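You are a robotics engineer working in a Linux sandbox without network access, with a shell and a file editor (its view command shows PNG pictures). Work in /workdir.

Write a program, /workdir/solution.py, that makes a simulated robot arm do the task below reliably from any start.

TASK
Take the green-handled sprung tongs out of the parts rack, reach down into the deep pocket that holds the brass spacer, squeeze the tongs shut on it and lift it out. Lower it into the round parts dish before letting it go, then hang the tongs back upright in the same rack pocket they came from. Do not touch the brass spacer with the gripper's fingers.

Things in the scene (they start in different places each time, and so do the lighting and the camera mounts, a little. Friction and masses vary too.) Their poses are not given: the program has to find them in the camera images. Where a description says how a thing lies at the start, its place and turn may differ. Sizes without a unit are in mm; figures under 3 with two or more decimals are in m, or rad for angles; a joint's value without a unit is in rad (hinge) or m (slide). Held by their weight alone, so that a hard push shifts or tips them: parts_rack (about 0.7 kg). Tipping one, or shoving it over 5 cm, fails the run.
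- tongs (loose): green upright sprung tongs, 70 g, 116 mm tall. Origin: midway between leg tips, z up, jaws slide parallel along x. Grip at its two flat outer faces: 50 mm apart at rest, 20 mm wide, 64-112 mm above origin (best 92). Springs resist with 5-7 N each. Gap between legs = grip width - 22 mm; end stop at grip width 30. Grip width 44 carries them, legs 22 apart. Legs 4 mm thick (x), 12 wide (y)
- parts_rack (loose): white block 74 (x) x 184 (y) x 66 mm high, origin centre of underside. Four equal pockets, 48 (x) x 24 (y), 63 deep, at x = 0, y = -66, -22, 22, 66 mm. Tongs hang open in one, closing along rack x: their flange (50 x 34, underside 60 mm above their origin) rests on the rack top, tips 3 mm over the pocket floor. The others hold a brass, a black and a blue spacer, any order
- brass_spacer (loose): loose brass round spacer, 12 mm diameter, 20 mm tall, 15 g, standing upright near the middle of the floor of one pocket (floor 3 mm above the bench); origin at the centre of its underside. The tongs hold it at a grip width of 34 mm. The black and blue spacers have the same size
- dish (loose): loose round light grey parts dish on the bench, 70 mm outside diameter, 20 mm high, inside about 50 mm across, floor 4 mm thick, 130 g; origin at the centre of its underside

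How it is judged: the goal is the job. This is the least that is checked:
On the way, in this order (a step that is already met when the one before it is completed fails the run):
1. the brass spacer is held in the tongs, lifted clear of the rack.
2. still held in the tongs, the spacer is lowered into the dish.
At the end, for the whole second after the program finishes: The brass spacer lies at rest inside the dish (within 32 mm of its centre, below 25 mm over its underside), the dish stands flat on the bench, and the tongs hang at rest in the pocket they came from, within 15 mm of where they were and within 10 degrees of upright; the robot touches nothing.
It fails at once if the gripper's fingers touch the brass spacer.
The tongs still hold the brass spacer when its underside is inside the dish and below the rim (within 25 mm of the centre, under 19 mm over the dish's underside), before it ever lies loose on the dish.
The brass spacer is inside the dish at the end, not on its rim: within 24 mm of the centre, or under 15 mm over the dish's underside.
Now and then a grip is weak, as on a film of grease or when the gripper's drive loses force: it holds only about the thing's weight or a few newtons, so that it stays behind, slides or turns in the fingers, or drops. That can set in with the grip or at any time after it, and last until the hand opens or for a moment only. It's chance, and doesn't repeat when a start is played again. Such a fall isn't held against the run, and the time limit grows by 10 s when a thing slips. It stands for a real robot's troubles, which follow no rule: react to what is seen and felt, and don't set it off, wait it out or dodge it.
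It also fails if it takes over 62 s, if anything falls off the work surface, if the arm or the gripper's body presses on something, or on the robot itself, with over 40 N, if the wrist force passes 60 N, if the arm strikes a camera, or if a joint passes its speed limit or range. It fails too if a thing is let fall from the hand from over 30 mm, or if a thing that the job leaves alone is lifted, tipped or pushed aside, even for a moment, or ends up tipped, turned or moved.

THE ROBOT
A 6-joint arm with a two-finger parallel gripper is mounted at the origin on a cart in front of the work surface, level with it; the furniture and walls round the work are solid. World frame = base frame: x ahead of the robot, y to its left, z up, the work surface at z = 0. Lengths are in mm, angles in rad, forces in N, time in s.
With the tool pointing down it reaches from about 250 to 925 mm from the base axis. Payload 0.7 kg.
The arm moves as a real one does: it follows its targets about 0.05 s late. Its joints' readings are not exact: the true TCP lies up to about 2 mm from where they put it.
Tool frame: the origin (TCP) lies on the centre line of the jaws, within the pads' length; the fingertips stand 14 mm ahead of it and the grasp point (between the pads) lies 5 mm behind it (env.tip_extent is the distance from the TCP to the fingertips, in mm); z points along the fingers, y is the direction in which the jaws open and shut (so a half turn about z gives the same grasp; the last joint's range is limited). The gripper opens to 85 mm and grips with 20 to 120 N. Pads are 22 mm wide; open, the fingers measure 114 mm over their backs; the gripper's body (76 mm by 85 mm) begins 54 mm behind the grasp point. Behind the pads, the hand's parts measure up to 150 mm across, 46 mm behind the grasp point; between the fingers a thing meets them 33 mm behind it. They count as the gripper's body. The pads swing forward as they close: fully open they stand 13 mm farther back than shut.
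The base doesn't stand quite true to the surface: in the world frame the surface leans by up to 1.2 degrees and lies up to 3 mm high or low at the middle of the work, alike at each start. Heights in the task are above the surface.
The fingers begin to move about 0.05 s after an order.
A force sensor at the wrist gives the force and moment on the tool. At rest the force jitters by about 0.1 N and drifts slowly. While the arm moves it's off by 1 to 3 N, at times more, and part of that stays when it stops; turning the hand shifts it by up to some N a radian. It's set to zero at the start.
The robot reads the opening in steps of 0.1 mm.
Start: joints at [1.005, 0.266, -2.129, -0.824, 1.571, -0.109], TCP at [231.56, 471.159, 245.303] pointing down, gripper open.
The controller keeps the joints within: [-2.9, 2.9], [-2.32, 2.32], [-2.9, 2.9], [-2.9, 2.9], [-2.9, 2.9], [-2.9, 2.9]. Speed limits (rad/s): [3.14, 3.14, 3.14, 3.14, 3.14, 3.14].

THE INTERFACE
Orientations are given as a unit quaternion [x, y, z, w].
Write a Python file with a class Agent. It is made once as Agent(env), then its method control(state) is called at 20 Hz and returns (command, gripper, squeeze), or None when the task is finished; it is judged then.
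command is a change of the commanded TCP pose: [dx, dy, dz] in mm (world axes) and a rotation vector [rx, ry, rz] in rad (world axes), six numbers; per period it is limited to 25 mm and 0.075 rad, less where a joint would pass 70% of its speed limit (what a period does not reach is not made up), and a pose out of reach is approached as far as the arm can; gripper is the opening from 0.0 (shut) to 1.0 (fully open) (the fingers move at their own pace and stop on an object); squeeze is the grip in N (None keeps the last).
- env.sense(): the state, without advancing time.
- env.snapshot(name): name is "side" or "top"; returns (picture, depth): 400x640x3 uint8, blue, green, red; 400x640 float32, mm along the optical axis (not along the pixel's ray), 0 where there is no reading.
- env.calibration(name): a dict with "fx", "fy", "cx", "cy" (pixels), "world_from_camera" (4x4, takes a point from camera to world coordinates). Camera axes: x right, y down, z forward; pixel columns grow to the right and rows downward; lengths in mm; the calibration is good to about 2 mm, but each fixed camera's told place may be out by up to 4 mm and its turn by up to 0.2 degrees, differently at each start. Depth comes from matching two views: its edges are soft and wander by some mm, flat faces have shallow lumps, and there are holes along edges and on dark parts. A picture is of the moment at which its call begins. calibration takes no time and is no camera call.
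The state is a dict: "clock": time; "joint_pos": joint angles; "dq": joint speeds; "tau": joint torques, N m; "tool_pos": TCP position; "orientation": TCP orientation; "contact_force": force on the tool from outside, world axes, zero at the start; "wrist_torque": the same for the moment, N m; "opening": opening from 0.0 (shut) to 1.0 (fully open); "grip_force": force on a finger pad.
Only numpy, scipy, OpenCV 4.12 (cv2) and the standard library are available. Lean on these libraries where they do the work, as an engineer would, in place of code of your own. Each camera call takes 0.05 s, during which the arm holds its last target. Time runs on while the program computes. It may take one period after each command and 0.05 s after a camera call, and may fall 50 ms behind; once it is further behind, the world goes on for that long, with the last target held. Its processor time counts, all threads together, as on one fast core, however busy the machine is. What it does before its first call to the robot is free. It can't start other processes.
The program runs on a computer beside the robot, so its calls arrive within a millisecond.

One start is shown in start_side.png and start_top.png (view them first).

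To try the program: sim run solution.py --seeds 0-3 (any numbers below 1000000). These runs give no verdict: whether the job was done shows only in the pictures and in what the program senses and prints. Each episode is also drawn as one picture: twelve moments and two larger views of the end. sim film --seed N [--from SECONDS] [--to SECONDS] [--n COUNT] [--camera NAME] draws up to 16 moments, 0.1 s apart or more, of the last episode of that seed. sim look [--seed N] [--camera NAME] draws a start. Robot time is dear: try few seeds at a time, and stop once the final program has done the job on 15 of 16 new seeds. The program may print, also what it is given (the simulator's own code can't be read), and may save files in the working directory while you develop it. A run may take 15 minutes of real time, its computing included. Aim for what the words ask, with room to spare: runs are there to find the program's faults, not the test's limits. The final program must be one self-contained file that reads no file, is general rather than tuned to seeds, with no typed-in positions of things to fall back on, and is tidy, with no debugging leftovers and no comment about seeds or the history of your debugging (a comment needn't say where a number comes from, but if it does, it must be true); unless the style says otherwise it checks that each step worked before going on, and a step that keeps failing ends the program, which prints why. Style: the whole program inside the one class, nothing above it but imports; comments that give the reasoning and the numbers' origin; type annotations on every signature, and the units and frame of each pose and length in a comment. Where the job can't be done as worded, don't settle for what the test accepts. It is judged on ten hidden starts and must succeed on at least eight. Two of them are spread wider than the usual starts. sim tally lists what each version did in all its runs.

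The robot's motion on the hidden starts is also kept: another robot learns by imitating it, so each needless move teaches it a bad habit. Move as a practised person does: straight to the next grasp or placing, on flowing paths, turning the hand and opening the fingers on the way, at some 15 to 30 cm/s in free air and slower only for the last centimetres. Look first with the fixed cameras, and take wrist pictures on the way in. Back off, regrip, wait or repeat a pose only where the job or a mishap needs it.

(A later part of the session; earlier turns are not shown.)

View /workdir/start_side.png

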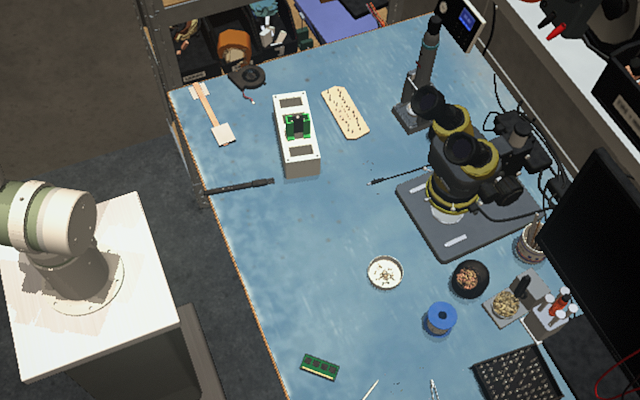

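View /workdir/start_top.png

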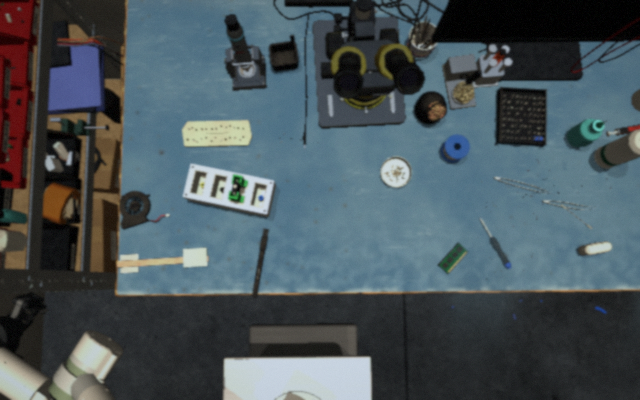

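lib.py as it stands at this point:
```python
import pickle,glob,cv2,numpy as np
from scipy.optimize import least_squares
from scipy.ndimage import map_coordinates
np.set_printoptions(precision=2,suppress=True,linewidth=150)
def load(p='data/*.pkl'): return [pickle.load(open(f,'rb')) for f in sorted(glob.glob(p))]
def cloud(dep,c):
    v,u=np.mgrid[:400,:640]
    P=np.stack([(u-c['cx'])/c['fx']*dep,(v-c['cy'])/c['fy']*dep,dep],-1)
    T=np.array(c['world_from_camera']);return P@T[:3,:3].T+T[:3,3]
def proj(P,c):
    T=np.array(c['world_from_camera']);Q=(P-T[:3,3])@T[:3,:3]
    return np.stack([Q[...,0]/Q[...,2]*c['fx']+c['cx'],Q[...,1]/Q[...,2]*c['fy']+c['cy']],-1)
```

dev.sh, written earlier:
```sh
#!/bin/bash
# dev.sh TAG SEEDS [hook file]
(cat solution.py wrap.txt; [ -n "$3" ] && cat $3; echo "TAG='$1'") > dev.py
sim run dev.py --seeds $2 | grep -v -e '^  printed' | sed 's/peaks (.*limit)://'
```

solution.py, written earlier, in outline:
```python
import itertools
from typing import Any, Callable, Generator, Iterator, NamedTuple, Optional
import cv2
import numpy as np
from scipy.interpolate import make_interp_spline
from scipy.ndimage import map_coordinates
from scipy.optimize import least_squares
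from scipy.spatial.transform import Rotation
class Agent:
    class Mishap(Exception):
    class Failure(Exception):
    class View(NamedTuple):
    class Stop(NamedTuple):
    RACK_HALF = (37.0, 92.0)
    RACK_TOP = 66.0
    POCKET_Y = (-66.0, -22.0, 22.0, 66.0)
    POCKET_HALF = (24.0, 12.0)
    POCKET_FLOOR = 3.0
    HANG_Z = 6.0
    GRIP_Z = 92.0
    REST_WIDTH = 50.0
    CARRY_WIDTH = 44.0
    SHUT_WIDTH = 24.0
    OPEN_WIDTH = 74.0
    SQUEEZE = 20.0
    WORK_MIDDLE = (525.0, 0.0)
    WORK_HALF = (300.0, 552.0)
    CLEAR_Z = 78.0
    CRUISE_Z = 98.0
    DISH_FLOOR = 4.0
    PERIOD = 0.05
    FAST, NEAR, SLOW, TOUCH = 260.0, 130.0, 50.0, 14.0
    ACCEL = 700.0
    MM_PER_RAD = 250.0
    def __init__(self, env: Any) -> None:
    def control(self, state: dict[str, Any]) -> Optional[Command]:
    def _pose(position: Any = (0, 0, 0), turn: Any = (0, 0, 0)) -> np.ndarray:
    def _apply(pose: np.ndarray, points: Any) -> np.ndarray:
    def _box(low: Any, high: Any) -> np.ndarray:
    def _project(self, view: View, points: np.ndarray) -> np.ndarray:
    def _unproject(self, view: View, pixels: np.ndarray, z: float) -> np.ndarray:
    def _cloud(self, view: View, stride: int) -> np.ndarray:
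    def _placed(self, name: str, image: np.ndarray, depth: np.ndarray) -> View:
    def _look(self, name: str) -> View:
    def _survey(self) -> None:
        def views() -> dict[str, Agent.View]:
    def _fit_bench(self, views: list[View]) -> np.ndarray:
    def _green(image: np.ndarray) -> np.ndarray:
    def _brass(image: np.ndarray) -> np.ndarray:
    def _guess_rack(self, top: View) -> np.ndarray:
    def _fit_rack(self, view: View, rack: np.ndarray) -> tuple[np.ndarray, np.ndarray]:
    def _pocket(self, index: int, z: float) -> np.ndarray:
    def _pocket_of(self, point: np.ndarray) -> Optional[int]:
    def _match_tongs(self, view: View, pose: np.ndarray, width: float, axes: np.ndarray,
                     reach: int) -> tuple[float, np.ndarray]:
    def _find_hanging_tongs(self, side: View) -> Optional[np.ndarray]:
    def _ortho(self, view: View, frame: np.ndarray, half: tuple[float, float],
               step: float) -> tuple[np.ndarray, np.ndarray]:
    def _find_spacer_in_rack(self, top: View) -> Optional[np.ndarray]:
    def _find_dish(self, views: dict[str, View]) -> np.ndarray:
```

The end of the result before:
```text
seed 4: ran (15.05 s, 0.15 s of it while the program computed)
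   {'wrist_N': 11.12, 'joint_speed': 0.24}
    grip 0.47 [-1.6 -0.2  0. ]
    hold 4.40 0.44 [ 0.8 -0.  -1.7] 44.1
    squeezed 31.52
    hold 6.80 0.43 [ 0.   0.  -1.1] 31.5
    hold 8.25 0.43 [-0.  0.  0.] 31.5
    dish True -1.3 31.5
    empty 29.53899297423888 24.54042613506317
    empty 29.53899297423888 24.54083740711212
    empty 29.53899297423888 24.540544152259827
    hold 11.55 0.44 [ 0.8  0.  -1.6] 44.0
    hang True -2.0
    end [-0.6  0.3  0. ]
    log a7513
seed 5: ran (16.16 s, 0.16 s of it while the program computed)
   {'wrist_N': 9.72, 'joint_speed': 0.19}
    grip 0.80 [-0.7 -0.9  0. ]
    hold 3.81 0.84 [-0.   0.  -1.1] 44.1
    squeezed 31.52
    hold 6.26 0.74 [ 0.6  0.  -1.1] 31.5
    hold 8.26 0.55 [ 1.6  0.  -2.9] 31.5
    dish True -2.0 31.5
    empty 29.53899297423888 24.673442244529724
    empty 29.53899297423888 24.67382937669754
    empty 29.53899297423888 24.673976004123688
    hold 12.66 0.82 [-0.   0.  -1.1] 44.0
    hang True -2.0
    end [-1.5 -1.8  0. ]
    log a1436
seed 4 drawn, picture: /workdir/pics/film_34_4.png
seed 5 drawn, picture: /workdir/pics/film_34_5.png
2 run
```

```bash
cd /workdir; cat > fmt.sh <<'E'
#!/bin/bash
awk '/NOGRIP/{n++; if(n>1) next} /^seed/{n=0; printf "\n"} /drawn/{next} {gsub(/ +/," "); printf "%s |",$0}' | grep -v '^$'
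E
chmod +x fmt.sh; ./dev.sh b 6-19 | ./fmt.sh
```

```text
seed 6: ran (12.19 s, 0.14 s of it while the program computed) | {'wrist_N': 11.25, 'joint_speed': 0.29} | grip 0.43 [2.8 1. 0. ] | hold 3.99 0.41 [-0.9 0. 0.8] 44.1 | squeezed 31.38 | hold 6.19 0.45 [-1.8 0. 1.7] 31.4 | hold 7.49 0.37 [-1.9 0. 3.5] 31.4 | dish True -2.0 31.4 | hang True 96.9 | Traceback (most recent call last): | File "/workdir/dev.py", line 485, in control | try: r=super().control(st) | ~~~~~~~~~~~~~~~^^^^ | File "/workdir/dev.py", line 73, in control | return next(self.steps, None) | File "/workdir/dev.py", line 470, in _job | print("end", (np.linalg.inv(self.tongs) @ self._find_hanging_tongs(self._look("side")))[:3, 3].round(1)) | ~~~~~~~~~~~~~~~~~~~~~~~~~~^~~~~~~~~~~~~~~~~~~~~~~~~~~~~~~~~~~~~~~~~~~~~~ | ValueError: matmul: Input operand 1 does not have enough dimensions (has 0, gufunc core with signature (n?,k),(k,m?)->(n?,m?) requires 1) |  | log b0099 |
seed 7: ran (12.8 s, 0.15 s of it while the program computed) | {'wrist_N': 10.74, 'joint_speed': 0.22} | grip 0.82 [-0. -0.9 0. ] | hold 3.85 0.76 [-0. 0. -1.1] 44.1 | squeezed 31.52 | hold 6.05 0.70 [-0. 0. -1.1] 31.5 | hold 7.70 0.51 [ 0.1 -0. -1.3] 31.5 | dish True -2.0 31.5 | hang True 96.8 | end [ 9.6 33.2 0. ] | log b7550 |
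seed 8: ran (14.41 s, 0.16 s of it while the program computed) | {'wrist_N': 10.74, 'joint_speed': 0.3} | grip 0.39 [0. 0. 0.] | hold 3.76 0.36 [-1. -0. -0.2] 44.1 | squeezed 31.52 | hold 5.96 0.38 [-0.1 -0. -1. ] 31.5 | hold 7.76 0.27 [-0.9 0. 2.6] 31.5 | dish True -2.0 31.5 | hold 10.91 0.36 [ 0. -0. 0.] 44.0 | hang True -1.9 | end [1.3 1.3 0. ] | log b0306 |
seed 9: ran (13.81 s, 0.16 s of it while the program computed) | {'wrist_N': 13.03, 'joint_speed': 0.27} | grip 0.76 [ 1.3 -0.1 0. ] | hold 4.46 0.75 [ 0.6 0. -1.3] 44.1 | squeezed 31.52 | hold 6.66 0.68 [ 0. -0. 0.] 31.5 | hold 8.01 0.56 [ 1.2 -0. -0.2] 31.5 | dish True -1.3 31.5 | hold 10.31 0.77 [0. 0. 1.2] 44.0 | hang True -1.9 | end [-0. -0.8 0. ] | log b7753 |
seed 10: ran (13.59 s, 0.14 s of it while the program computed) | {'wrist_N': 9.97, 'joint_speed': 0.25} | grip 0.46 [-2.1 0.2 0. ] | hold 4.29 0.55 [ 0. 0. -1.2] 44.1 | squeezed 31.38 | hold 6.49 0.46 [ 0. 0. -1.1] 31.4 | hold 7.79 0.62 [0. 0. 0.] 31.4 | dish True -1.3 31.4 | hold 10.09 0.52 [-0. 0. -1.2] 44.0 | hang True -2.0 | end [-1. 1.3 0. ] | log b3910 |
seed 11: ran (14.41 s, 0.16 s of it while the program computed) | {'wrist_N': 11.02, 'joint_speed': 0.25} | grip 0.76 [-0.8 -0.8 0. ] | hold 4.06 0.74 [-0. 0. -2.2] 44.1 | squeezed 31.38 | hold 6.46 0.63 [-0. 0. -1.2] 31.4 | hold 7.91 0.48 [ 0.6 -0. -0.1] 31.4 | dish True -2.1 31.4 | hold 10.91 0.76 [-0. 0. -0.] 44.0 | hang True -1.9 | end [ 0.6 -0.9 0. ] | log b3311 |
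seed 12: ran (14.31 s, 0.16 s of it while the program computed) | {'wrist_N': 10.89, 'joint_speed': 0.32} | grip 0.84 [-1.5 0.1 0. ] | hold 3.71 0.84 [-0. 0. -1.1] 44.1 | squeezed 31.52 | hold 6.16 0.79 [0. 0. 0.] 31.5 | hold 7.76 0.70 [ 0.6 0. -1.4] 31.5 | dish True -1.3 31.5 | hold 10.81 0.85 [-0.1 -0. -2.1] 44.0 | hang True -2.0 | end [ 2.2 -0.1 0. ] | log b7091 |
seed 13: ran (14.71 s, 0.16 s of it while the program computed) | {'wrist_N': 10.89, 'joint_speed': 0.22} | grip 0.62 [ 1.3 -0.4 0. ] | hold 4.36 0.60 [-0. -0. 0.] 44.1 | squeezed 31.52 | hold 6.56 0.58 [-0. 0. -1.1] 31.5 | hold 8.41 0.45 [-0.6 0. -1.1] 31.5 | dish True -2.0 31.5 | hold 11.21 0.61 [-0. 0. -1.1] 44.0 | hang True -1.9 | end [ 1.3 -0.4 0. ] | log b5126 |
seed 14: ran (13.91 s, 0.16 s of it while the program computed) | {'wrist_N': 12.23, 'joint_speed': 0.22} | grip 0.68 [0.2 0.8 0. ] | hold 4.41 0.68 [ 0. -0. -1.2] 44.1 | squeezed 31.52 | hold 6.61 0.61 [ 0. 0. -1.2] 31.5 | hold 8.01 0.54 [-0.7 0. 0.3] 31.5 | dish True -2.0 31.5 | hold 10.41 0.70 [ 0. 0. -1.2] 44.0 | hang True -2.0 | end [-1.1 1. 0. ] | log b1342 |
seed 15: ran (13.64 s, 0.14 s of it while the program computed) | {'wrist_N': 11.97, 'joint_speed': 0.33} | grip 0.58 [-0. 0. 0.] | hold 3.94 0.58 [ 0.6 0. -2.6] 44.1 | squeezed 31.52 | hold 6.14 0.55 [-0.1 0. -2.2] 31.5 | hold 7.54 0.55 [-0.6 0. 1.8] 31.5 | dish True -1.3 31.5 | hold 10.14 0.60 [-0. 0. 0.] 44.0 | hang True -1.9 | end [1. 0.5 0. ] | log b3708 |
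seed 16: ran (13.99 s, 0.14 s of it while the program computed) | {'wrist_N': 11.73, 'joint_speed': 0.24} | grip 0.64 [1.5 0.5 0. ] | hold 4.19 0.60 [ 0. 0. -1.1] 44.1 | squeezed 31.52 | hold 6.39 0.58 [-0.7 -0. -0.9] 31.5 | hold 7.94 0.49 [-0.7 0. 0.3] 31.5 | dish True -2.0 31.5 | hold 10.49 0.67 [-0. -0. -1.1] 44.0 | hang True -2.0 | end [ 1.3 -0.3 0. ] | log b0361 |
seed 17: ran (14.1 s, 0.15 s of it while the program computed) | {'wrist_N': 12.72, 'joint_speed': 0.26} | grip 0.56 [-1.6 -0.4 0. ] | hold 4.10 0.54 [ 0. 0. -1.1] 44.1 | squeezed 31.38 | hold 6.30 0.46 [-0.7 0. 0.3] 31.4 | hold 7.80 0.47 [-0.8 -0. 3.2] 31.4 | dish True -1.4 31.4 | hold 10.60 0.57 [ 0. 0. -1.1] 44.0 | hang True -1.9 | end [-1.9 -1.2 0. ] | log b3112 |
seed 18: ran (11.51 s, 0.16 s of it while the program computed) | {'wrist_N': 11.0, 'joint_speed': 0.23} | grip 0.63 [ 1.3 -0.6 0. ] | hold 4.11 0.59 [-0.7 0. -0.8] 44.1 | squeezed 31.52 | hold 6.71 0.59 [-0.8 0. -0.7] 31.5 | dish True 89.7 31.5 | hold 8.11 0.61 [0. 0. 0.] 44.0 | hang True -0.6 | end [-3.9 3.6 0. ] | log b5380 |
seed 19: ran (13.88 s, 0.13 s of it while the program computed) | {'wrist_N': 11.4, 'joint_speed': 0.24} | grip 0.69 [2.4 1. 0. ] | hold 4.13 0.70 [-0. 0. -2.3] 44.1 | squeezed 31.38 | hold 6.53 0.66 [-0.8 0. -3. ] 31.4 | hold 8.03 0.56 [-0.7 0. 0.3] 31.4 | dish True -2.0 31.4 | hold 10.38 0.71 [ 0. -0. 0.] 44.0 | hang True -1.9 | end [ 0.6 -0.2 0. ] | log b5461 |
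14 run |
```

```bash
cd /workdir; cat > v4.py <<'E'
from lib import *
import sys
from solution import Agent
class Env:
    def __init__(s,d): s.d=d;s.i=0
    def snapshot(s,n):
        r=s.d['snaps'][s.i];s.i+=1;assert r[0]==n;return r[2]
    def calibration(s,n): return s.d['cal'][n]
def mk(k):
    d=pickle.load(open('log/%s.pkl'%k,'rb'));a=Agent(Env(d));a._survey();return a,d
if __name__=='__main__':
  R=[]
  for k in('b0099','b7550','b5380'):
    a,d=mk(k);r=[]
    for n,st,(im,dep) in d['snaps'][-2:]:
        u,v=a._project(a.first[n],a.rack[:3,3]).astype(int);r.append(cv2.resize(im[v-80:v+80,u-100:u+100],None,fx=4,fy=4,interpolation=2))
    R.append(np.hstack(r))
  cv2.imwrite('pics/t.png',np.vstack(R))
  R=[]
  for k in('b0099','b0306','a7513','a1436'):
    a,d=mk(k);r=[]
    for n,st,sh in d['snaps'][2:6]:
        V=a._placed(n,*sh);u,v=a._project(V,a._tool(st)[:3,3]-[0,0,25]).astype(int);p=V.image[v-28:v+28,u-20:u+20]
        r+=[cv2.resize(np.clip(x*255,0,255).astype(np.uint8),None,fx=6,fy=6,interpolation=0) for x in(p**.6,np.dstack([a._green(p)]*3))]
    R.append(np.hstack(r))
  cv2.imwrite('pics/g.png',np.vstack(R))
E
python3 v4.py
```

View /workdir/pics/t.png

View /workdir/pics/g.png

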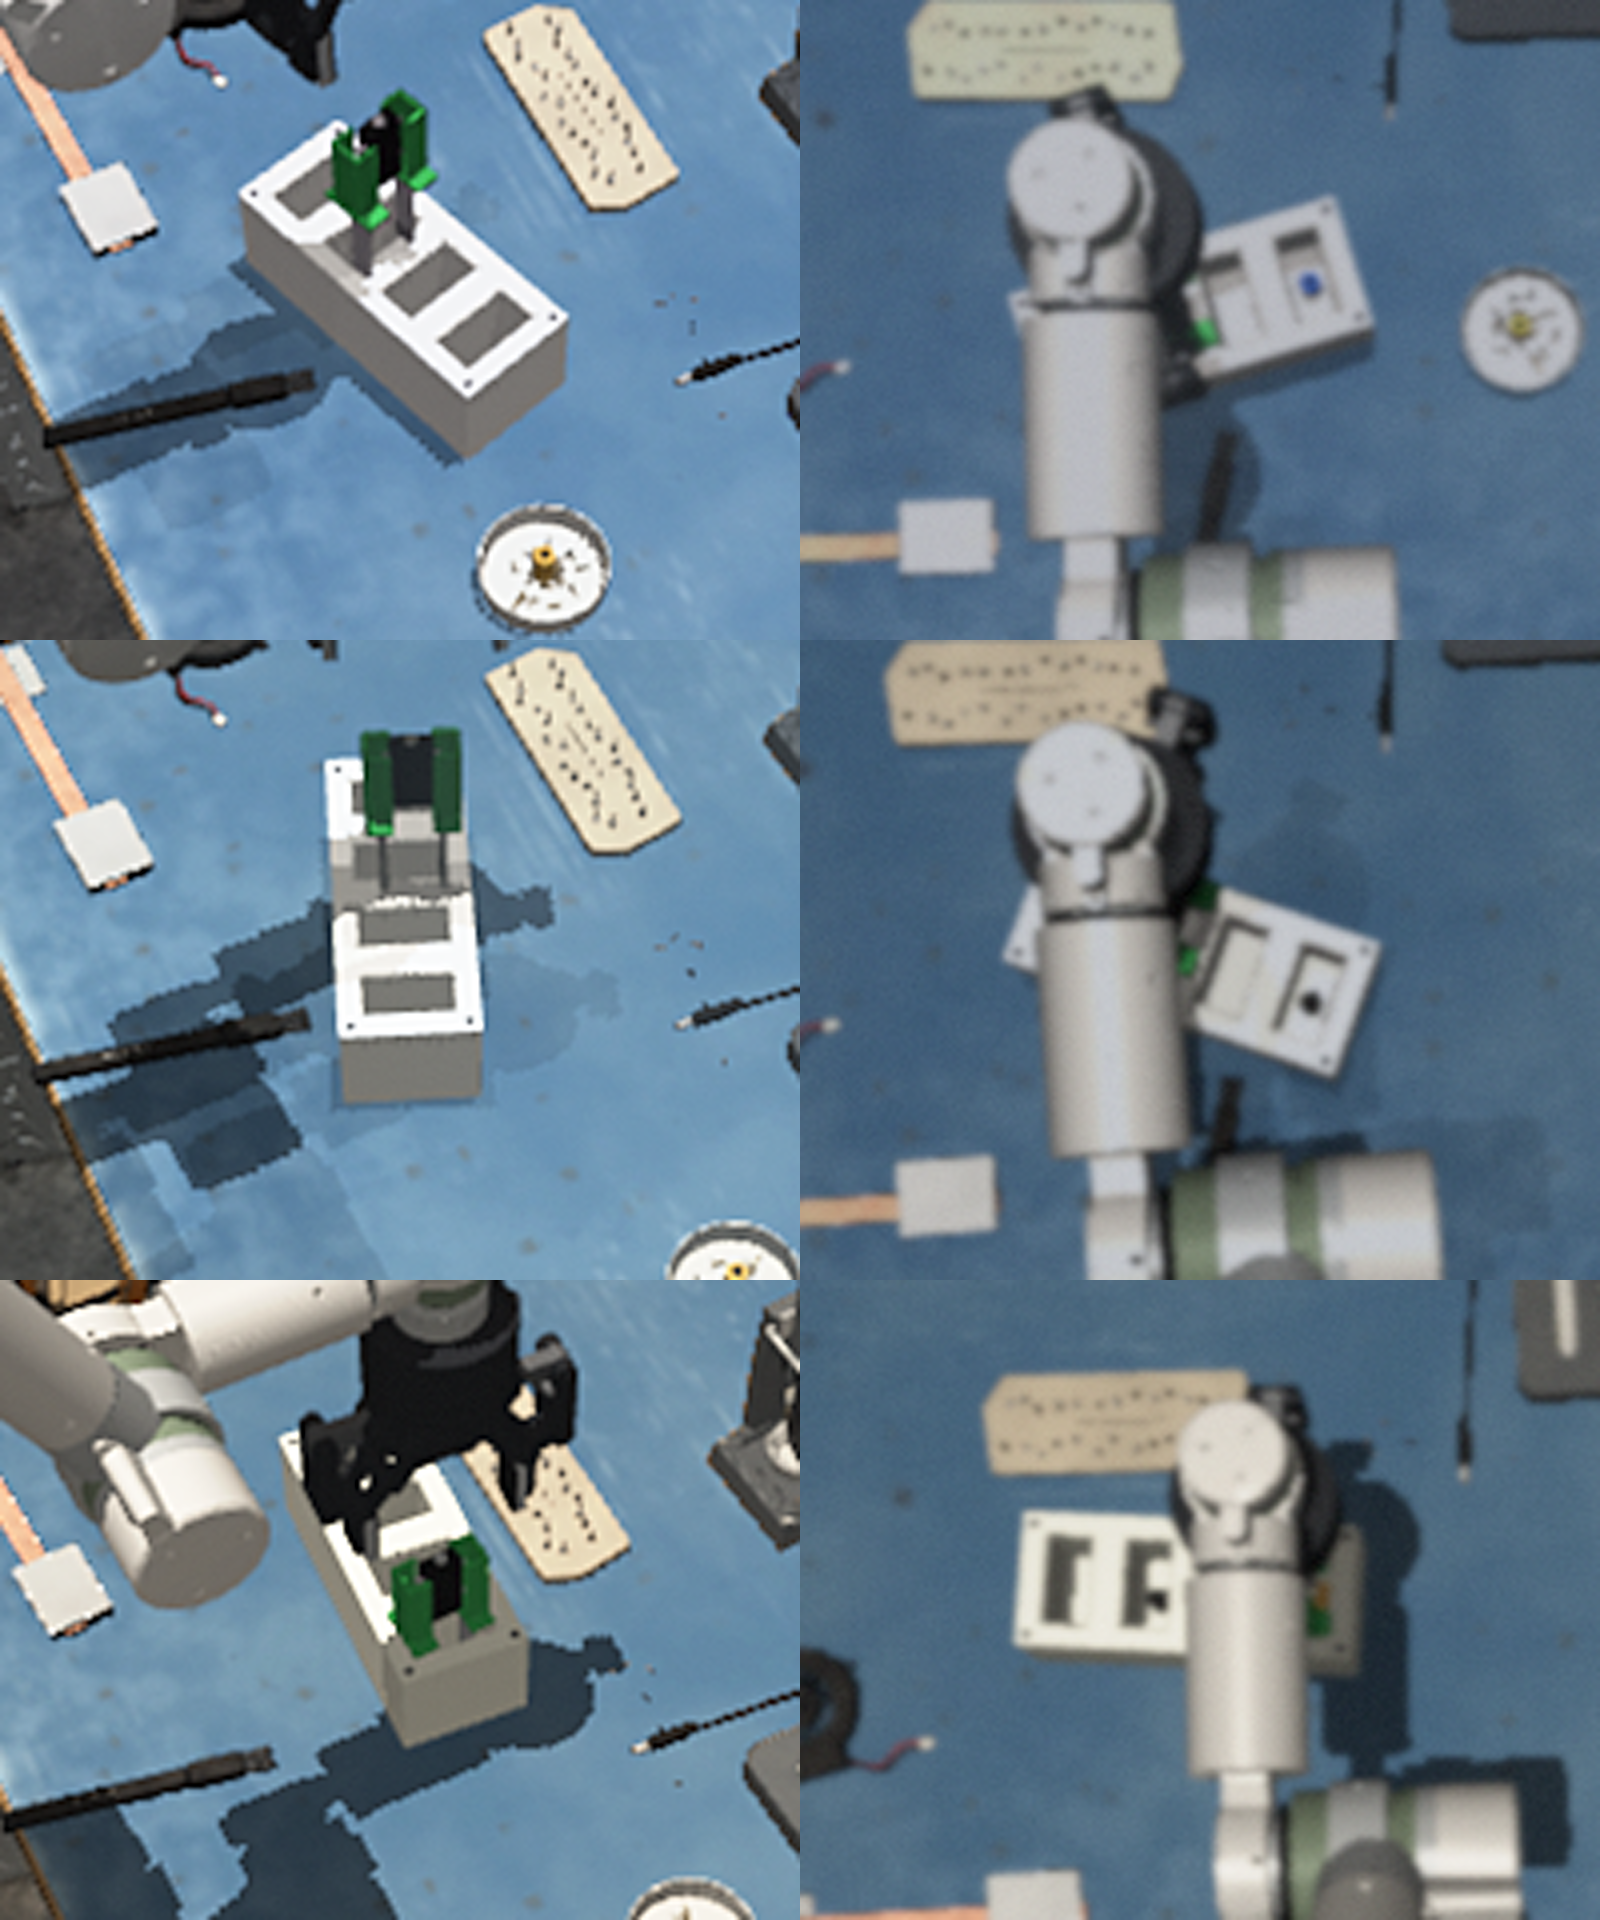

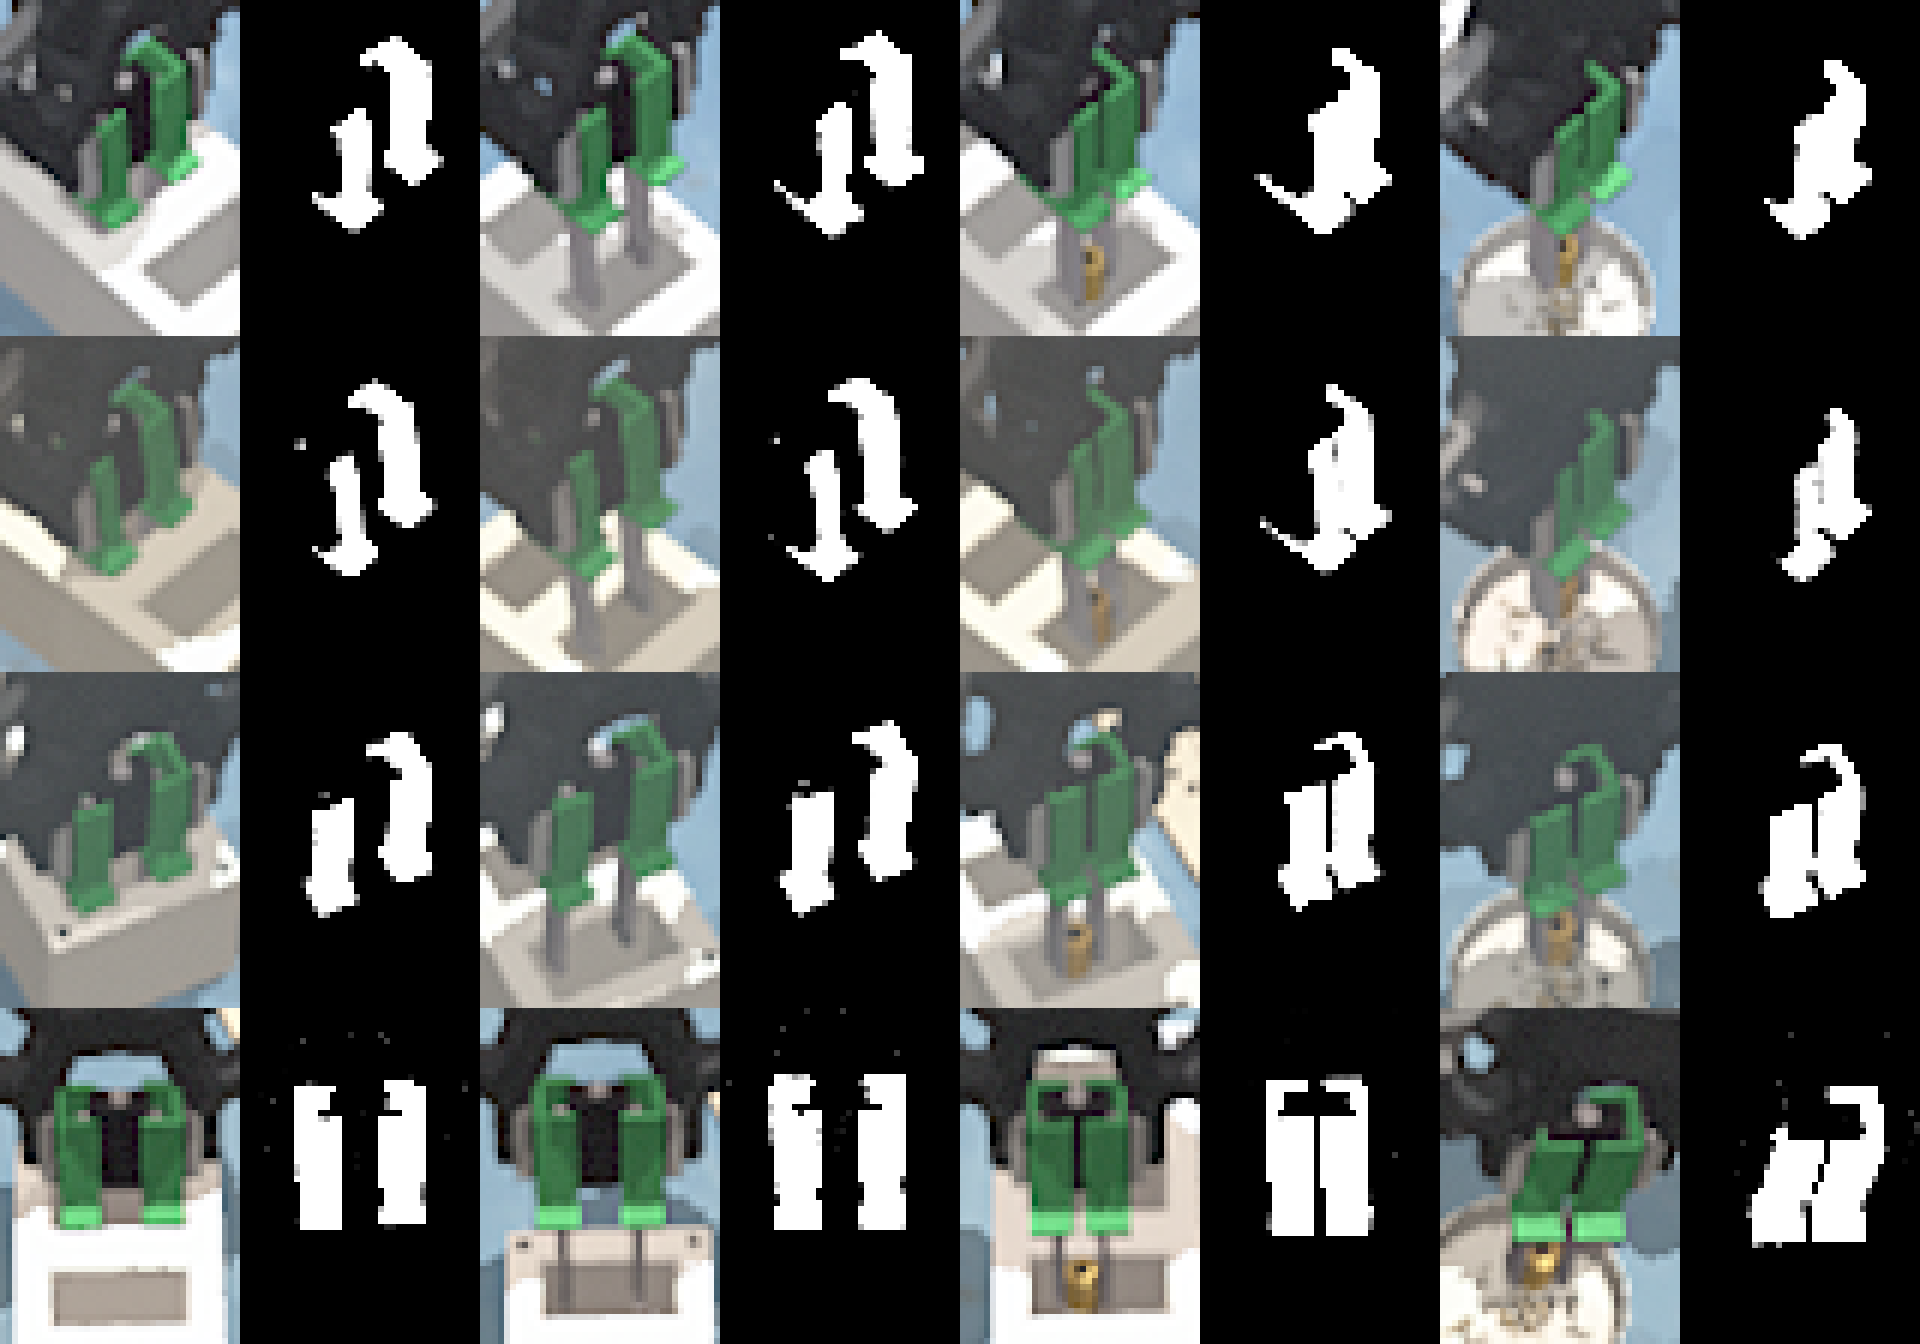

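```bash
cd /workdir; cat > v5.py <<'E'
from lib import *
import sys,matplotlib;matplotlib.use('Agg');import matplotlib.pyplot as plt
F=sorted(glob.glob('log/%s*.pkl'%sys.argv[1]));fig,ax=plt.subplots(5,1,figsize=(18,14))
for i,f in enumerate(F):
    L=pickle.load(open(f,'rb'))['log'];t=np.array([l['clock'] for l in L]);P=np.array([l['tool_pos'] for l in L])
    ax[0].plot(t,[l['grip_force'] for l in L]);ax[1].plot(t,[l['opening']*85 for l in L])
    if i in(2,5):
        ax[2].plot(t,[l['contact_force'][2] for l in L],'.-');ax[3].plot(t[1:],np.linalg.norm(np.diff(P,axis=0),axis=1)/np.diff(t),'.-');ax[4].plot(P[:,1],P[:,2],'.-')
ax[4].axis('equal');plt.tight_layout();plt.savefig('pics/t.png',dpi=90)
E
python3 v5.py b
```

View /workdir/pics/t.png

```text
Traceback (most recent call last):
  File "/workdir/v5.py", line 2, in <module>
    import sys,matplotlib;matplotlib.use('Agg');import matplotlib.pyplot as plt
    ^^^^^^^^^^^^^^^^^^^^^
ModuleNotFoundError: No module named 'matplotlib'
```

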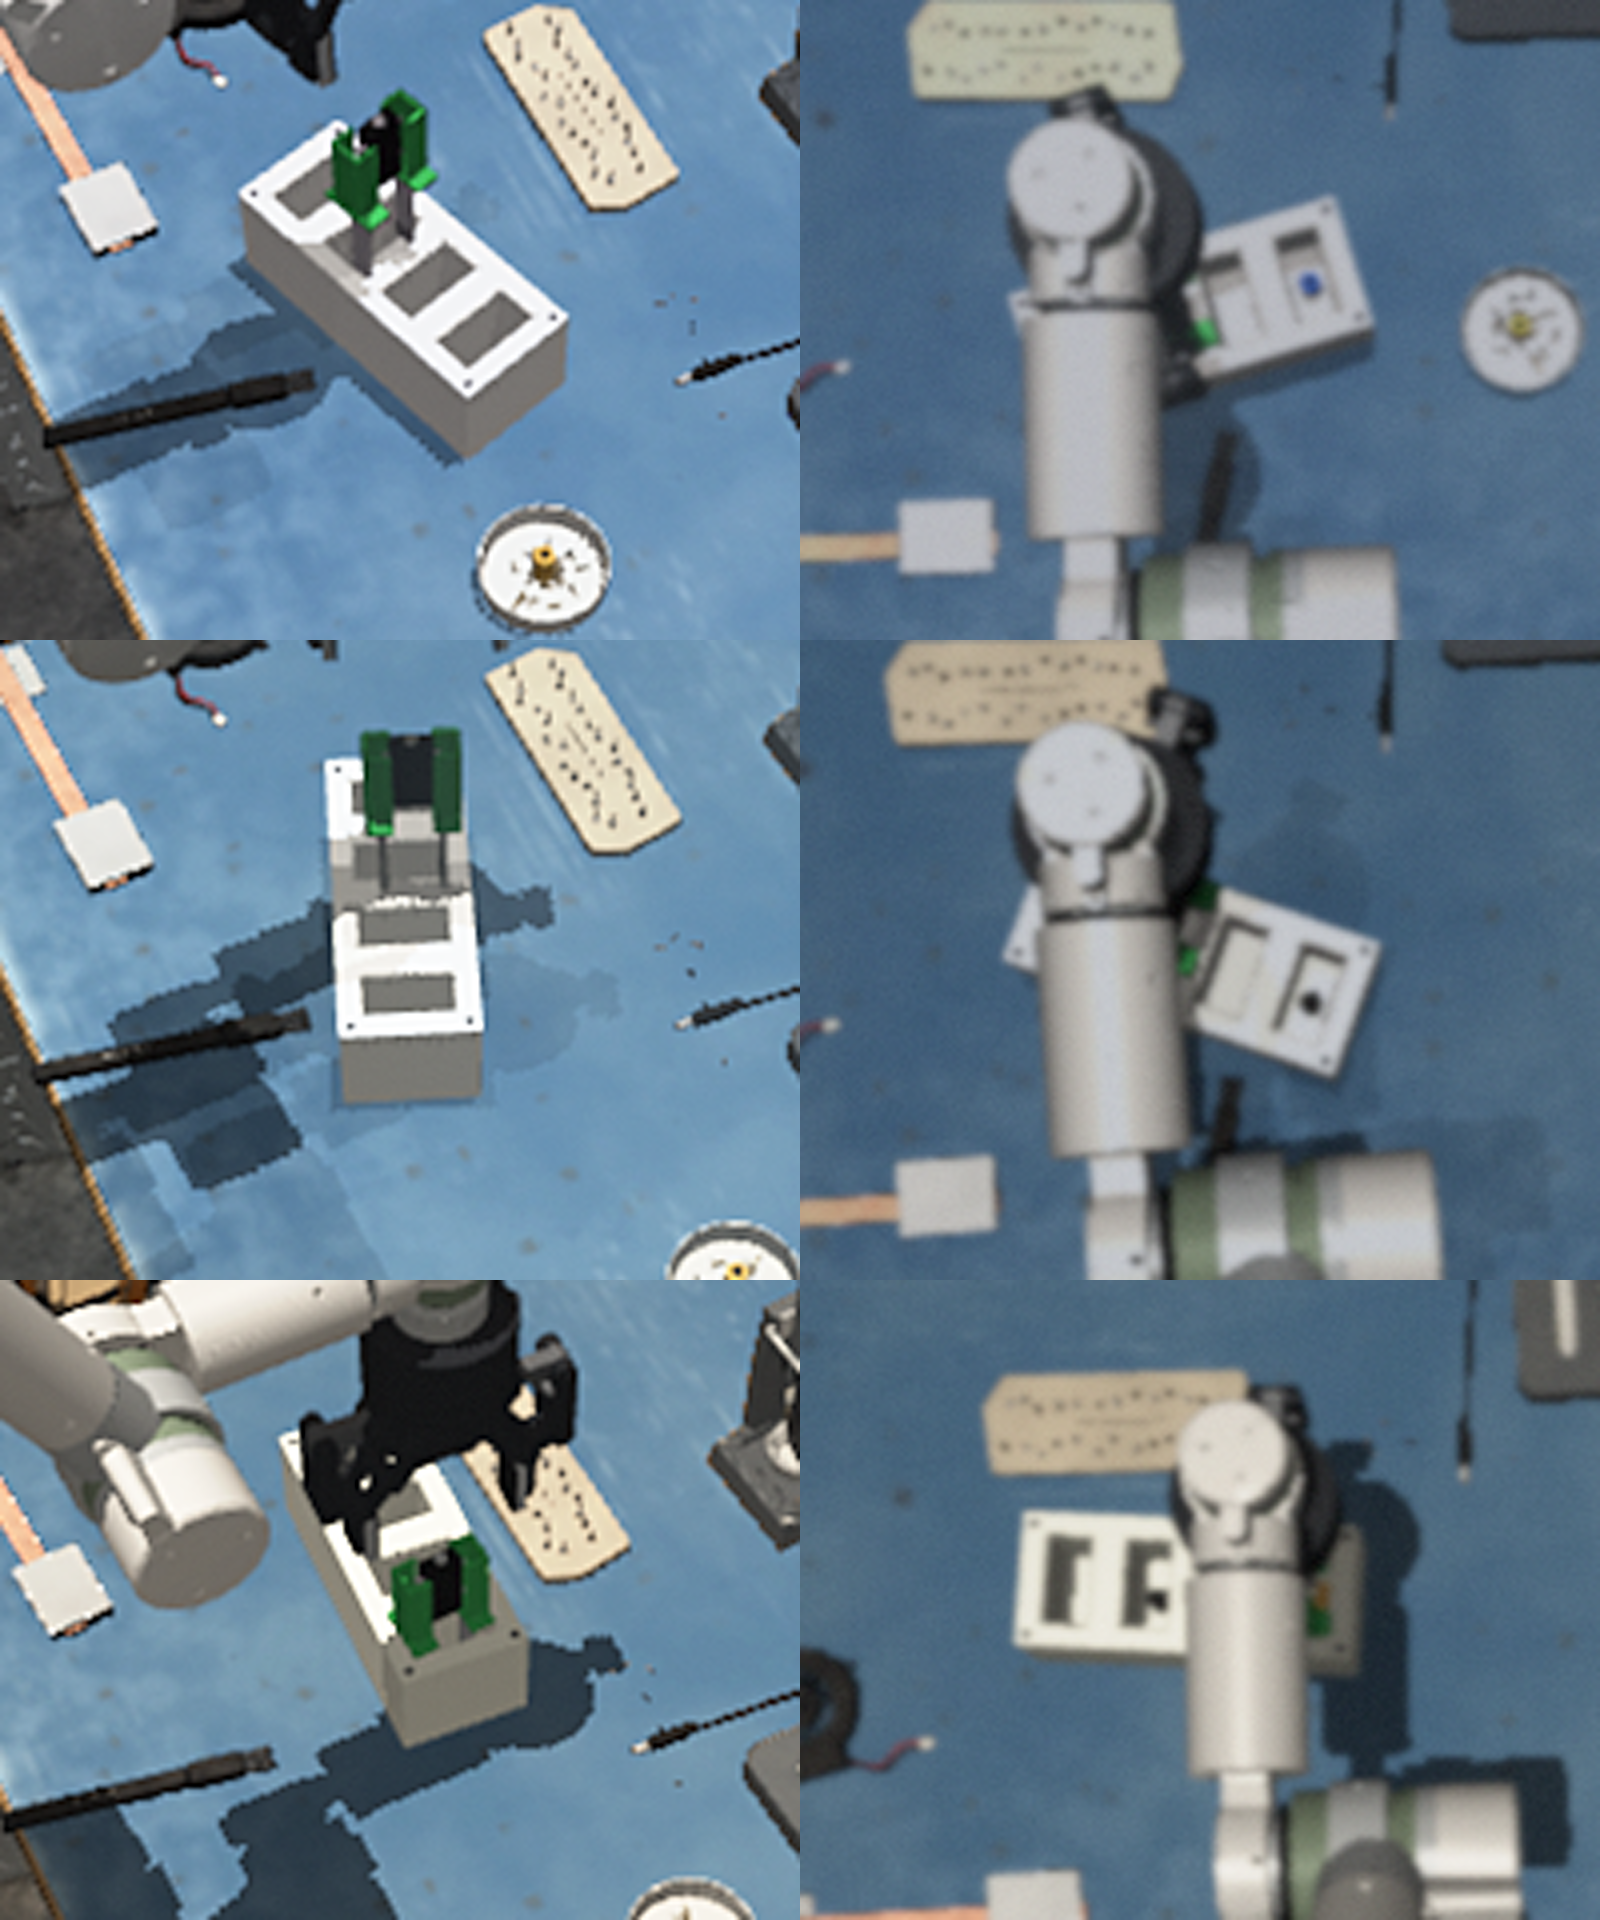

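```bash
cd /workdir; cat > v5.py <<'E'
from lib import *
import sys
F=sorted(glob.glob('log/%s*.pkl'%sys.argv[1]));I=np.full((1250,1600,3),255,np.uint8);rng=np.random.default_rng(1)
def pl(k,x,y,xr,yr,c):
    p=np.c_[(np.array(x)-xr[0])/(xr[1]-xr[0])*1600,250*k+245-(np.array(y)-yr[0])/(yr[1]-yr[0])*240].astype(np.int32);cv2.polylines(I,[p],False,c,1,16);cv2.putText(I,str(yr),(5,250*k+15),0,.5,0);I[250*k]=0
for i,f in enumerate(F):
    L=pickle.load(open(f,'rb'))['log'];t=np.array([l['clock'] for l in L]);P=np.array([l['tool_pos'] for l in L]);c=tuple(int(x) for x in rng.integers(0,220,3))
    pl(0,t,[l['grip_force'] for l in L],(0,16),(0,30),c);pl(1,t,[l['opening']*85 for l in L],(0,16),(20,85),c)
    if i in(2,5):
        pl(2,t,[l['contact_force'][2] for l in L],(0,16),(-5,12),c);pl(3,t[1:],np.linalg.norm(np.diff(P,axis=0),axis=1)/np.diff(t),(0,16),(0,320),c);pl(4,P[:,1],P[:,2],(-500,700),(80,260),c)
cv2.imwrite('pics/plot.png',I)
E
python3 v5.py b
```

View /workdir/pics/plot.png

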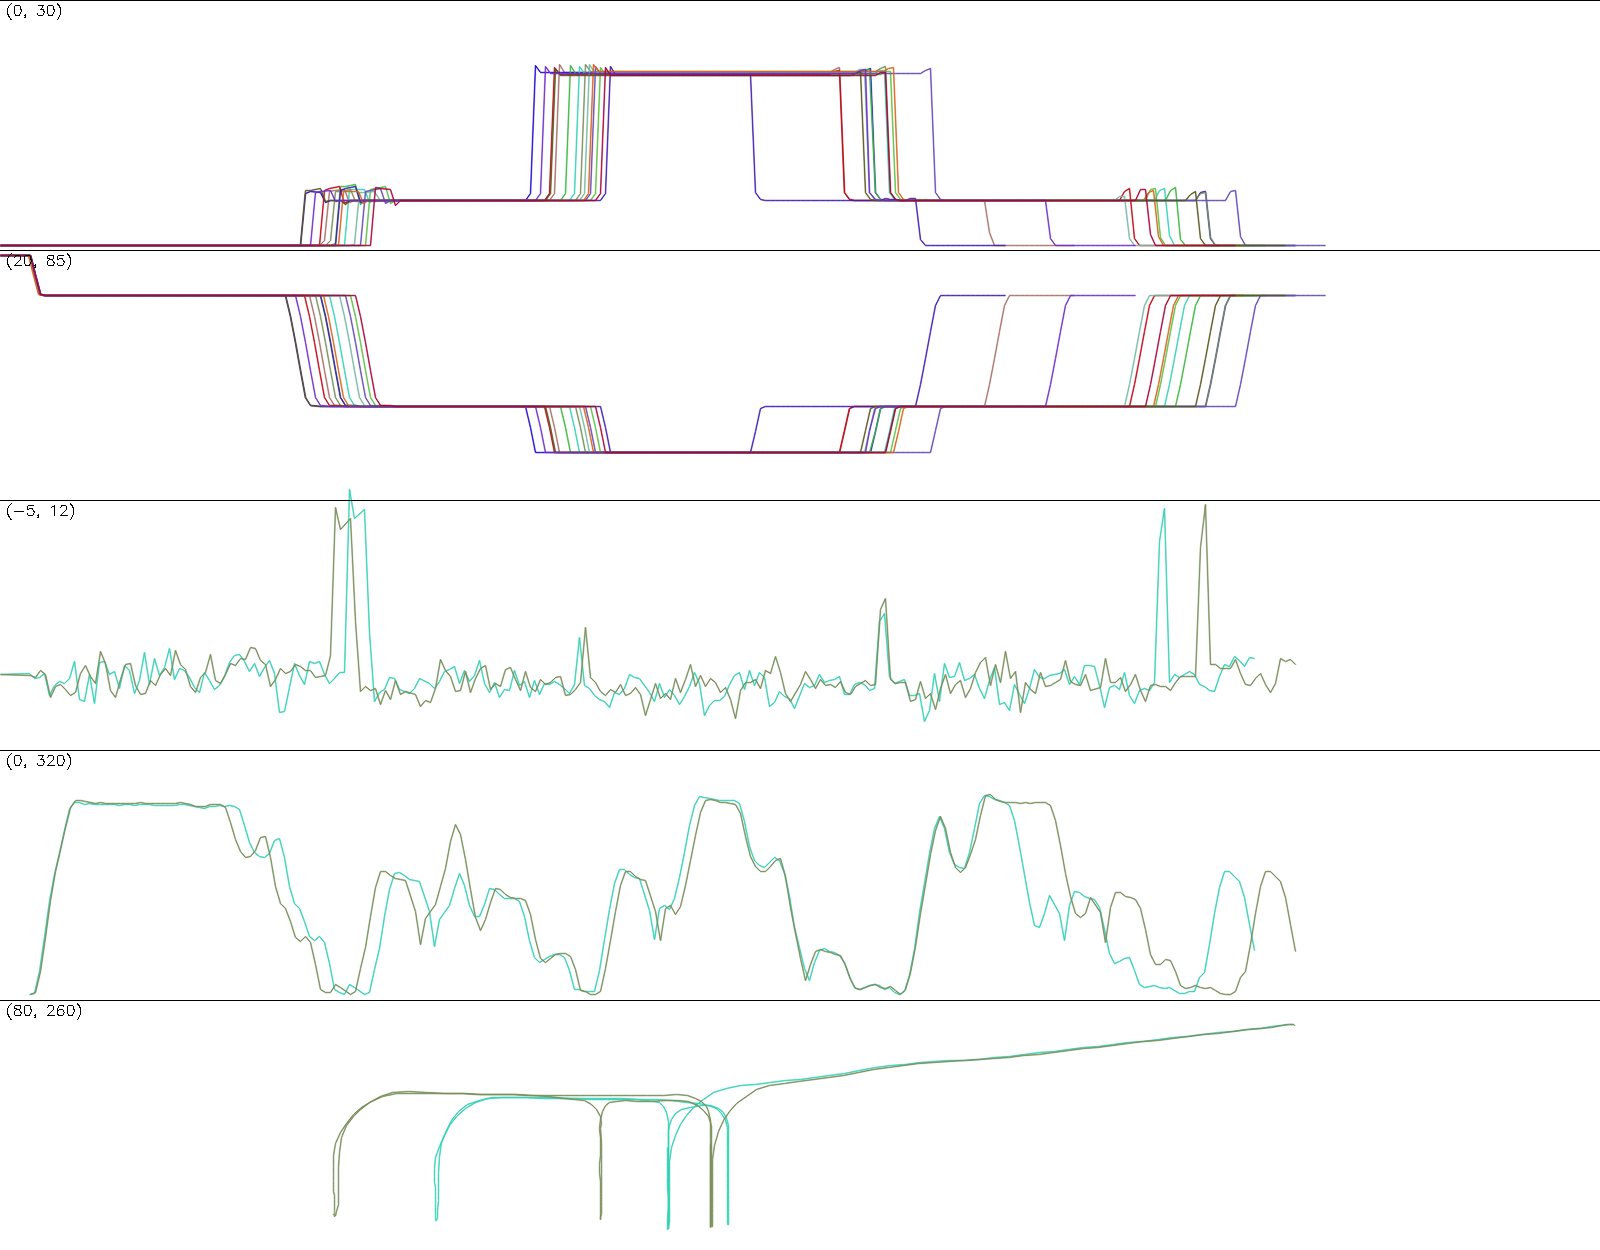

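```bash
cd /workdir; cat > v6.py <<'E'
from v4 import *
for f in sorted(glob.glob('log/[ab]*.pkl')):
    a,d=mk(f[4:-4]);L=d['log'];Q=np.array([l['joint_pos'] for l in L]);out=[]
    for n,st,sh in d['snaps'][3:7]:
        l=min(L,key=lambda l:abs(l['clock']-st['clock']))
        if l['hold'] is None: continue
        a.state=st;a.hold=l['hold'];V=a._placed(n,*sh);e=a._tool(st)@a._hold_now();A=np.arange(-15,16,1.5);S=[]
        for t in A:
            p=e@a._pose((0,0,92))@a._pose(turn=(np.radians(t),0,0))@a._pose((0,0,-92))
            S.append(a._match_tongs(V,p,a._jaw_width(),e[:3,[0,2]].T,8)[0])
        out.append('%5.1f(%.2f)'%(A[np.argmax(S)],max(S)-S[10]))
    g=[]
    for n,st,sh in d['snaps'][-2:]:
        V=a._placed(n,*sh);fr=a._pose(a.dish+[0,0,16]);x=a._brass(a._ortho(V,fr,(25,25),1)[0]);y=a._brass(a._ortho(a.first[n],fr,(25,25),1)[0]);g.append(cv2.blur(x-np.maximum(y,0),(7,7)).max())
    print(f[4:-4],'yaw %.2f'%np.arctan2(a.rack[1,0],a.rack[0,0]),'q6',Q[:,5].min().round(2),Q[:,5].max().round(2),*out,np.array(g))
E
python3 v6.py
```

```text
a1436 yaw -0.40 q6 -1.68 -0.11  13.5(0.06)  15.0(0.07)  15.0(0.08)  15.0(0.07) [0.18 0.13]
a7513 yaw -0.02 q6 -1.93 -0.11  15.0(0.05)  15.0(0.07)  15.0(0.07)  12.0(0.05) [0.18 0.13]
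b0099 yaw 0.32 q6 -2.2 -0.11  12.0(0.05)  15.0(0.04)  12.0(0.07) [0.21 0.12]
b0306 yaw 0.36 q6 -2.34 -0.11  13.5(0.04)  15.0(0.05)  13.5(0.06)  13.5(0.05) [0.2  0.13]
b0361 yaw -0.14 q6 -1.84 -0.11  15.0(0.09)  15.0(0.08)  15.0(0.08)  15.0(0.08) [0.22 0.14]
b1342 yaw -0.21 q6 -1.78 -0.11  13.5(0.05)  15.0(0.07)  15.0(0.06)  13.5(0.06) [0.22 0.19]
b3112 yaw -0.08 q6 -1.99 -0.11  15.0(0.06)  15.0(0.08)  15.0(0.07)  13.5(0.07) [0.22 0.13]
b3311 yaw -0.32 q6 -1.89 -0.11  15.0(0.07)  15.0(0.06)  15.0(0.10)  13.5(0.05) [0.16 0.18]
b3708 yaw 0.01 q6 -1.95 -0.11  10.5(0.05)  15.0(0.07)  15.0(0.09)   9.0(0.04) [0.24 0.12]
b3910 yaw -0.67 q6 -1.33 -0.11  13.5(0.06)  15.0(0.09)  15.0(0.08)  12.0(0.06) [0.17 0.16]
b5126 yaw -0.15 q6 -2.03 -0.11  13.5(0.06)  15.0(0.06)  15.0(0.11)  12.0(0.07) [0.22 0.17]
b5380 yaw -0.06 q6 -1.49 -0.11   7.5(0.04)  15.0(0.06)  10.5(0.04) [0. 0.]
b5461 yaw -0.17 q6 -1.73 -0.11   9.0(0.05)  15.0(0.06)  15.0(0.08)  10.5(0.05) [0.22 0.16]
b7091 yaw -0.38 q6 -1.66 -0.11  13.5(0.08)  15.0(0.04)  15.0(0.11)  13.5(0.06) [0.22 0.11]
b7550 yaw -0.35 q6 -1.61 -0.11  15.0(0.09)  15.0(0.08)  15.0(0.09) [0.19 0.16]
b7753 yaw -0.35 q6 -1.81 -0.11  15.0(0.08)  15.0(0.08)  15.0(0.11)  15.0(0.08) [0.19 0.17]
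```

```bash
cd /workdir; cat > v7.py <<'E'
from v4 import *
def match(self,view,pose,width,axes,reach,tool,dark):
        zoom = 3
        boxes = [self._box((s * width / 2, -half, 60), (s * (width / 2 - 14), half, top))
                 for s in (-1, 1) for half, top in ((10, 112), (17, 64))]
        corners = self._project(view, self._apply(pose, boxes))
        low = np.floor(corners.min((0, 1))) - 1
        size = (np.ceil(corners.max((0, 1))) + 2 - low).astype(int)
        outline = np.zeros(size[::-1] * zoom, np.uint8)
        for box in corners:
            hull = cv2.convexHull(np.round(((box - low + 0.5) * zoom - 0.5) * 16).astype(np.int32))
            cv2.fillConvexPoly(outline, hull, 1, shift=4)
        patch = cv2.getRectSubPix(view.image, tuple(size + 2 * reach), tuple(low + (size - 1) / 2))
        green = self._green(patch)
        against = np.clip((patch.max(-1) - 0.15) / 0.3, dark, 1)
        if tool is not None:
            s=np.sign((view.pose[:3,3]-tool[:3,3])@tool[:3,1])
            c=self._project(view,self._apply(tool,self._box((-13,s*(width/2-2),13),(13,s*(width/2+20),-60))))-low+reach
            cv2.fillConvexPoly(against,cv2.convexHull(c.round().astype(np.int32)),0)
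        evidence = cv2.resize(green - (1 - green) * against, None, fx=zoom, fy=zoom)
        scores = cv2.matchTemplate(evidence, outline.astype(np.float32), cv2.TM_CCORR) / 9/300
        _, score, _, peak = cv2.minMaxLoc(cv2.GaussianBlur(scores, (0, 0), 1.0))
        middle = self._apply(pose, (0, 0, 75))
        per_mm = self._project(view, middle + axes) - self._project(view, middle)
        return score, np.linalg.solve(per_mm.T, np.array(peak) / zoom - reach)
for dark,mask in((.15,0),(.15,1),(.4,1)):
  R=[];Z=[]
  for f in sorted(glob.glob('log/[ab]*.pkl')):
    a,d=mk(f[4:-4]);L=d['log']
    for n,st,sh in d['snaps'][3:7]:
        l=min(L,key=lambda l:abs(l['clock']-st['clock']))
        if l['hold'] is None: continue
        a.state=st;a.hold=l['hold'];V=a._placed(n,*sh);e=a._tool(st)@a._hold_now();A=np.arange(-15,16,1.5);S=[]
        for t in A:
            p=e@a._pose((0,0,92))@a._pose(turn=(np.radians(t),0,0))@a._pose((0,0,-92))
            s,z=match(a,V,p,a._jaw_width(),e[:3,[0,2]].T,8,a._tool(st) if mask else None,dark);S.append(s)
            if t==0: Z.append([*z,s])
        R.append((A[np.argmax(S)],max(S)-S[10]))
  R=np.array(R);Z=np.array(Z);print(dark,mask,R[:,0],'gain',R[:,1].max(),Z.mean(0),Z.std(0),Z.min(0),Z.max(0))
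E
python3 v7.py
```

```text
0.15 0 [ 3.   3.  -1.5  4.5  4.5  4.5  3.   6.   7.5  3.   7.5  6.   7.5  9.   6.   6.   6.   3.   6.   3.   3.  -1.5  3.   6.   6.   1.5  7.5  4.5  1.5
  1.5  3.   4.5  4.5  3.   4.5  6.   4.5  3.   6.   6.   4.5  7.5  6.   6.   4.5  3.   3.   3.   1.5  3.   6.   1.5  3.   3.   6.   6.   4.5  3.
  3.   3.   3. ] gain 0.038240909576416016 [-0.11 -0.59  0.92] [0.6  1.28 0.16] [-1.95 -3.01  0.45] [1.63 3.52 1.19]
0.15 1 [ 3.   3.  -1.5  4.5  4.5  4.5  1.5  6.   6.   3.   4.5  6.   3.   4.5  4.5  6.   4.5  3.   6.   3.   3.  -1.5  3.   6.   4.5  1.5  7.5  4.5  1.5
  1.5  3.   4.5  4.5  3.   4.5  6.   4.5  3.   6.   6.   4.5  6.   6.   3.   4.5  6.   3.   3.   1.5  4.5  6.   1.5  3.   3.   6.   6.   4.5  3.
  3.   3.   3. ] gain 0.03527313470840454 [-0.35 -0.34  0.99] [0.79 1.44 0.12] [-2.9  -3.41  0.6 ] [1.43 4.62 1.23]
0.4 1 [ 3.   3.   0.   4.5  4.5  4.5  3.   6.   3.   3.   7.5  6.   1.5  9.   4.5  6.   4.5  3.   6.   3.   3.  -1.5  3.   6.   4.5  3.   7.5  4.5  1.5
  3.   3.   3.   4.5  3.   4.5  6.   4.5  3.   6.   6.   4.5 10.5  6.   3.   4.5  6.   3.   3.   3.   4.5  6.   1.5  3.   4.5  6.   6.   4.5  3.
  3.   3.   3. ] gain 0.039674341678619385 [-0.38 -0.48  0.95] [0.8  1.33 0.13] [-2.9  -3.41  0.54] [1.43 4.62 1.19]
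```

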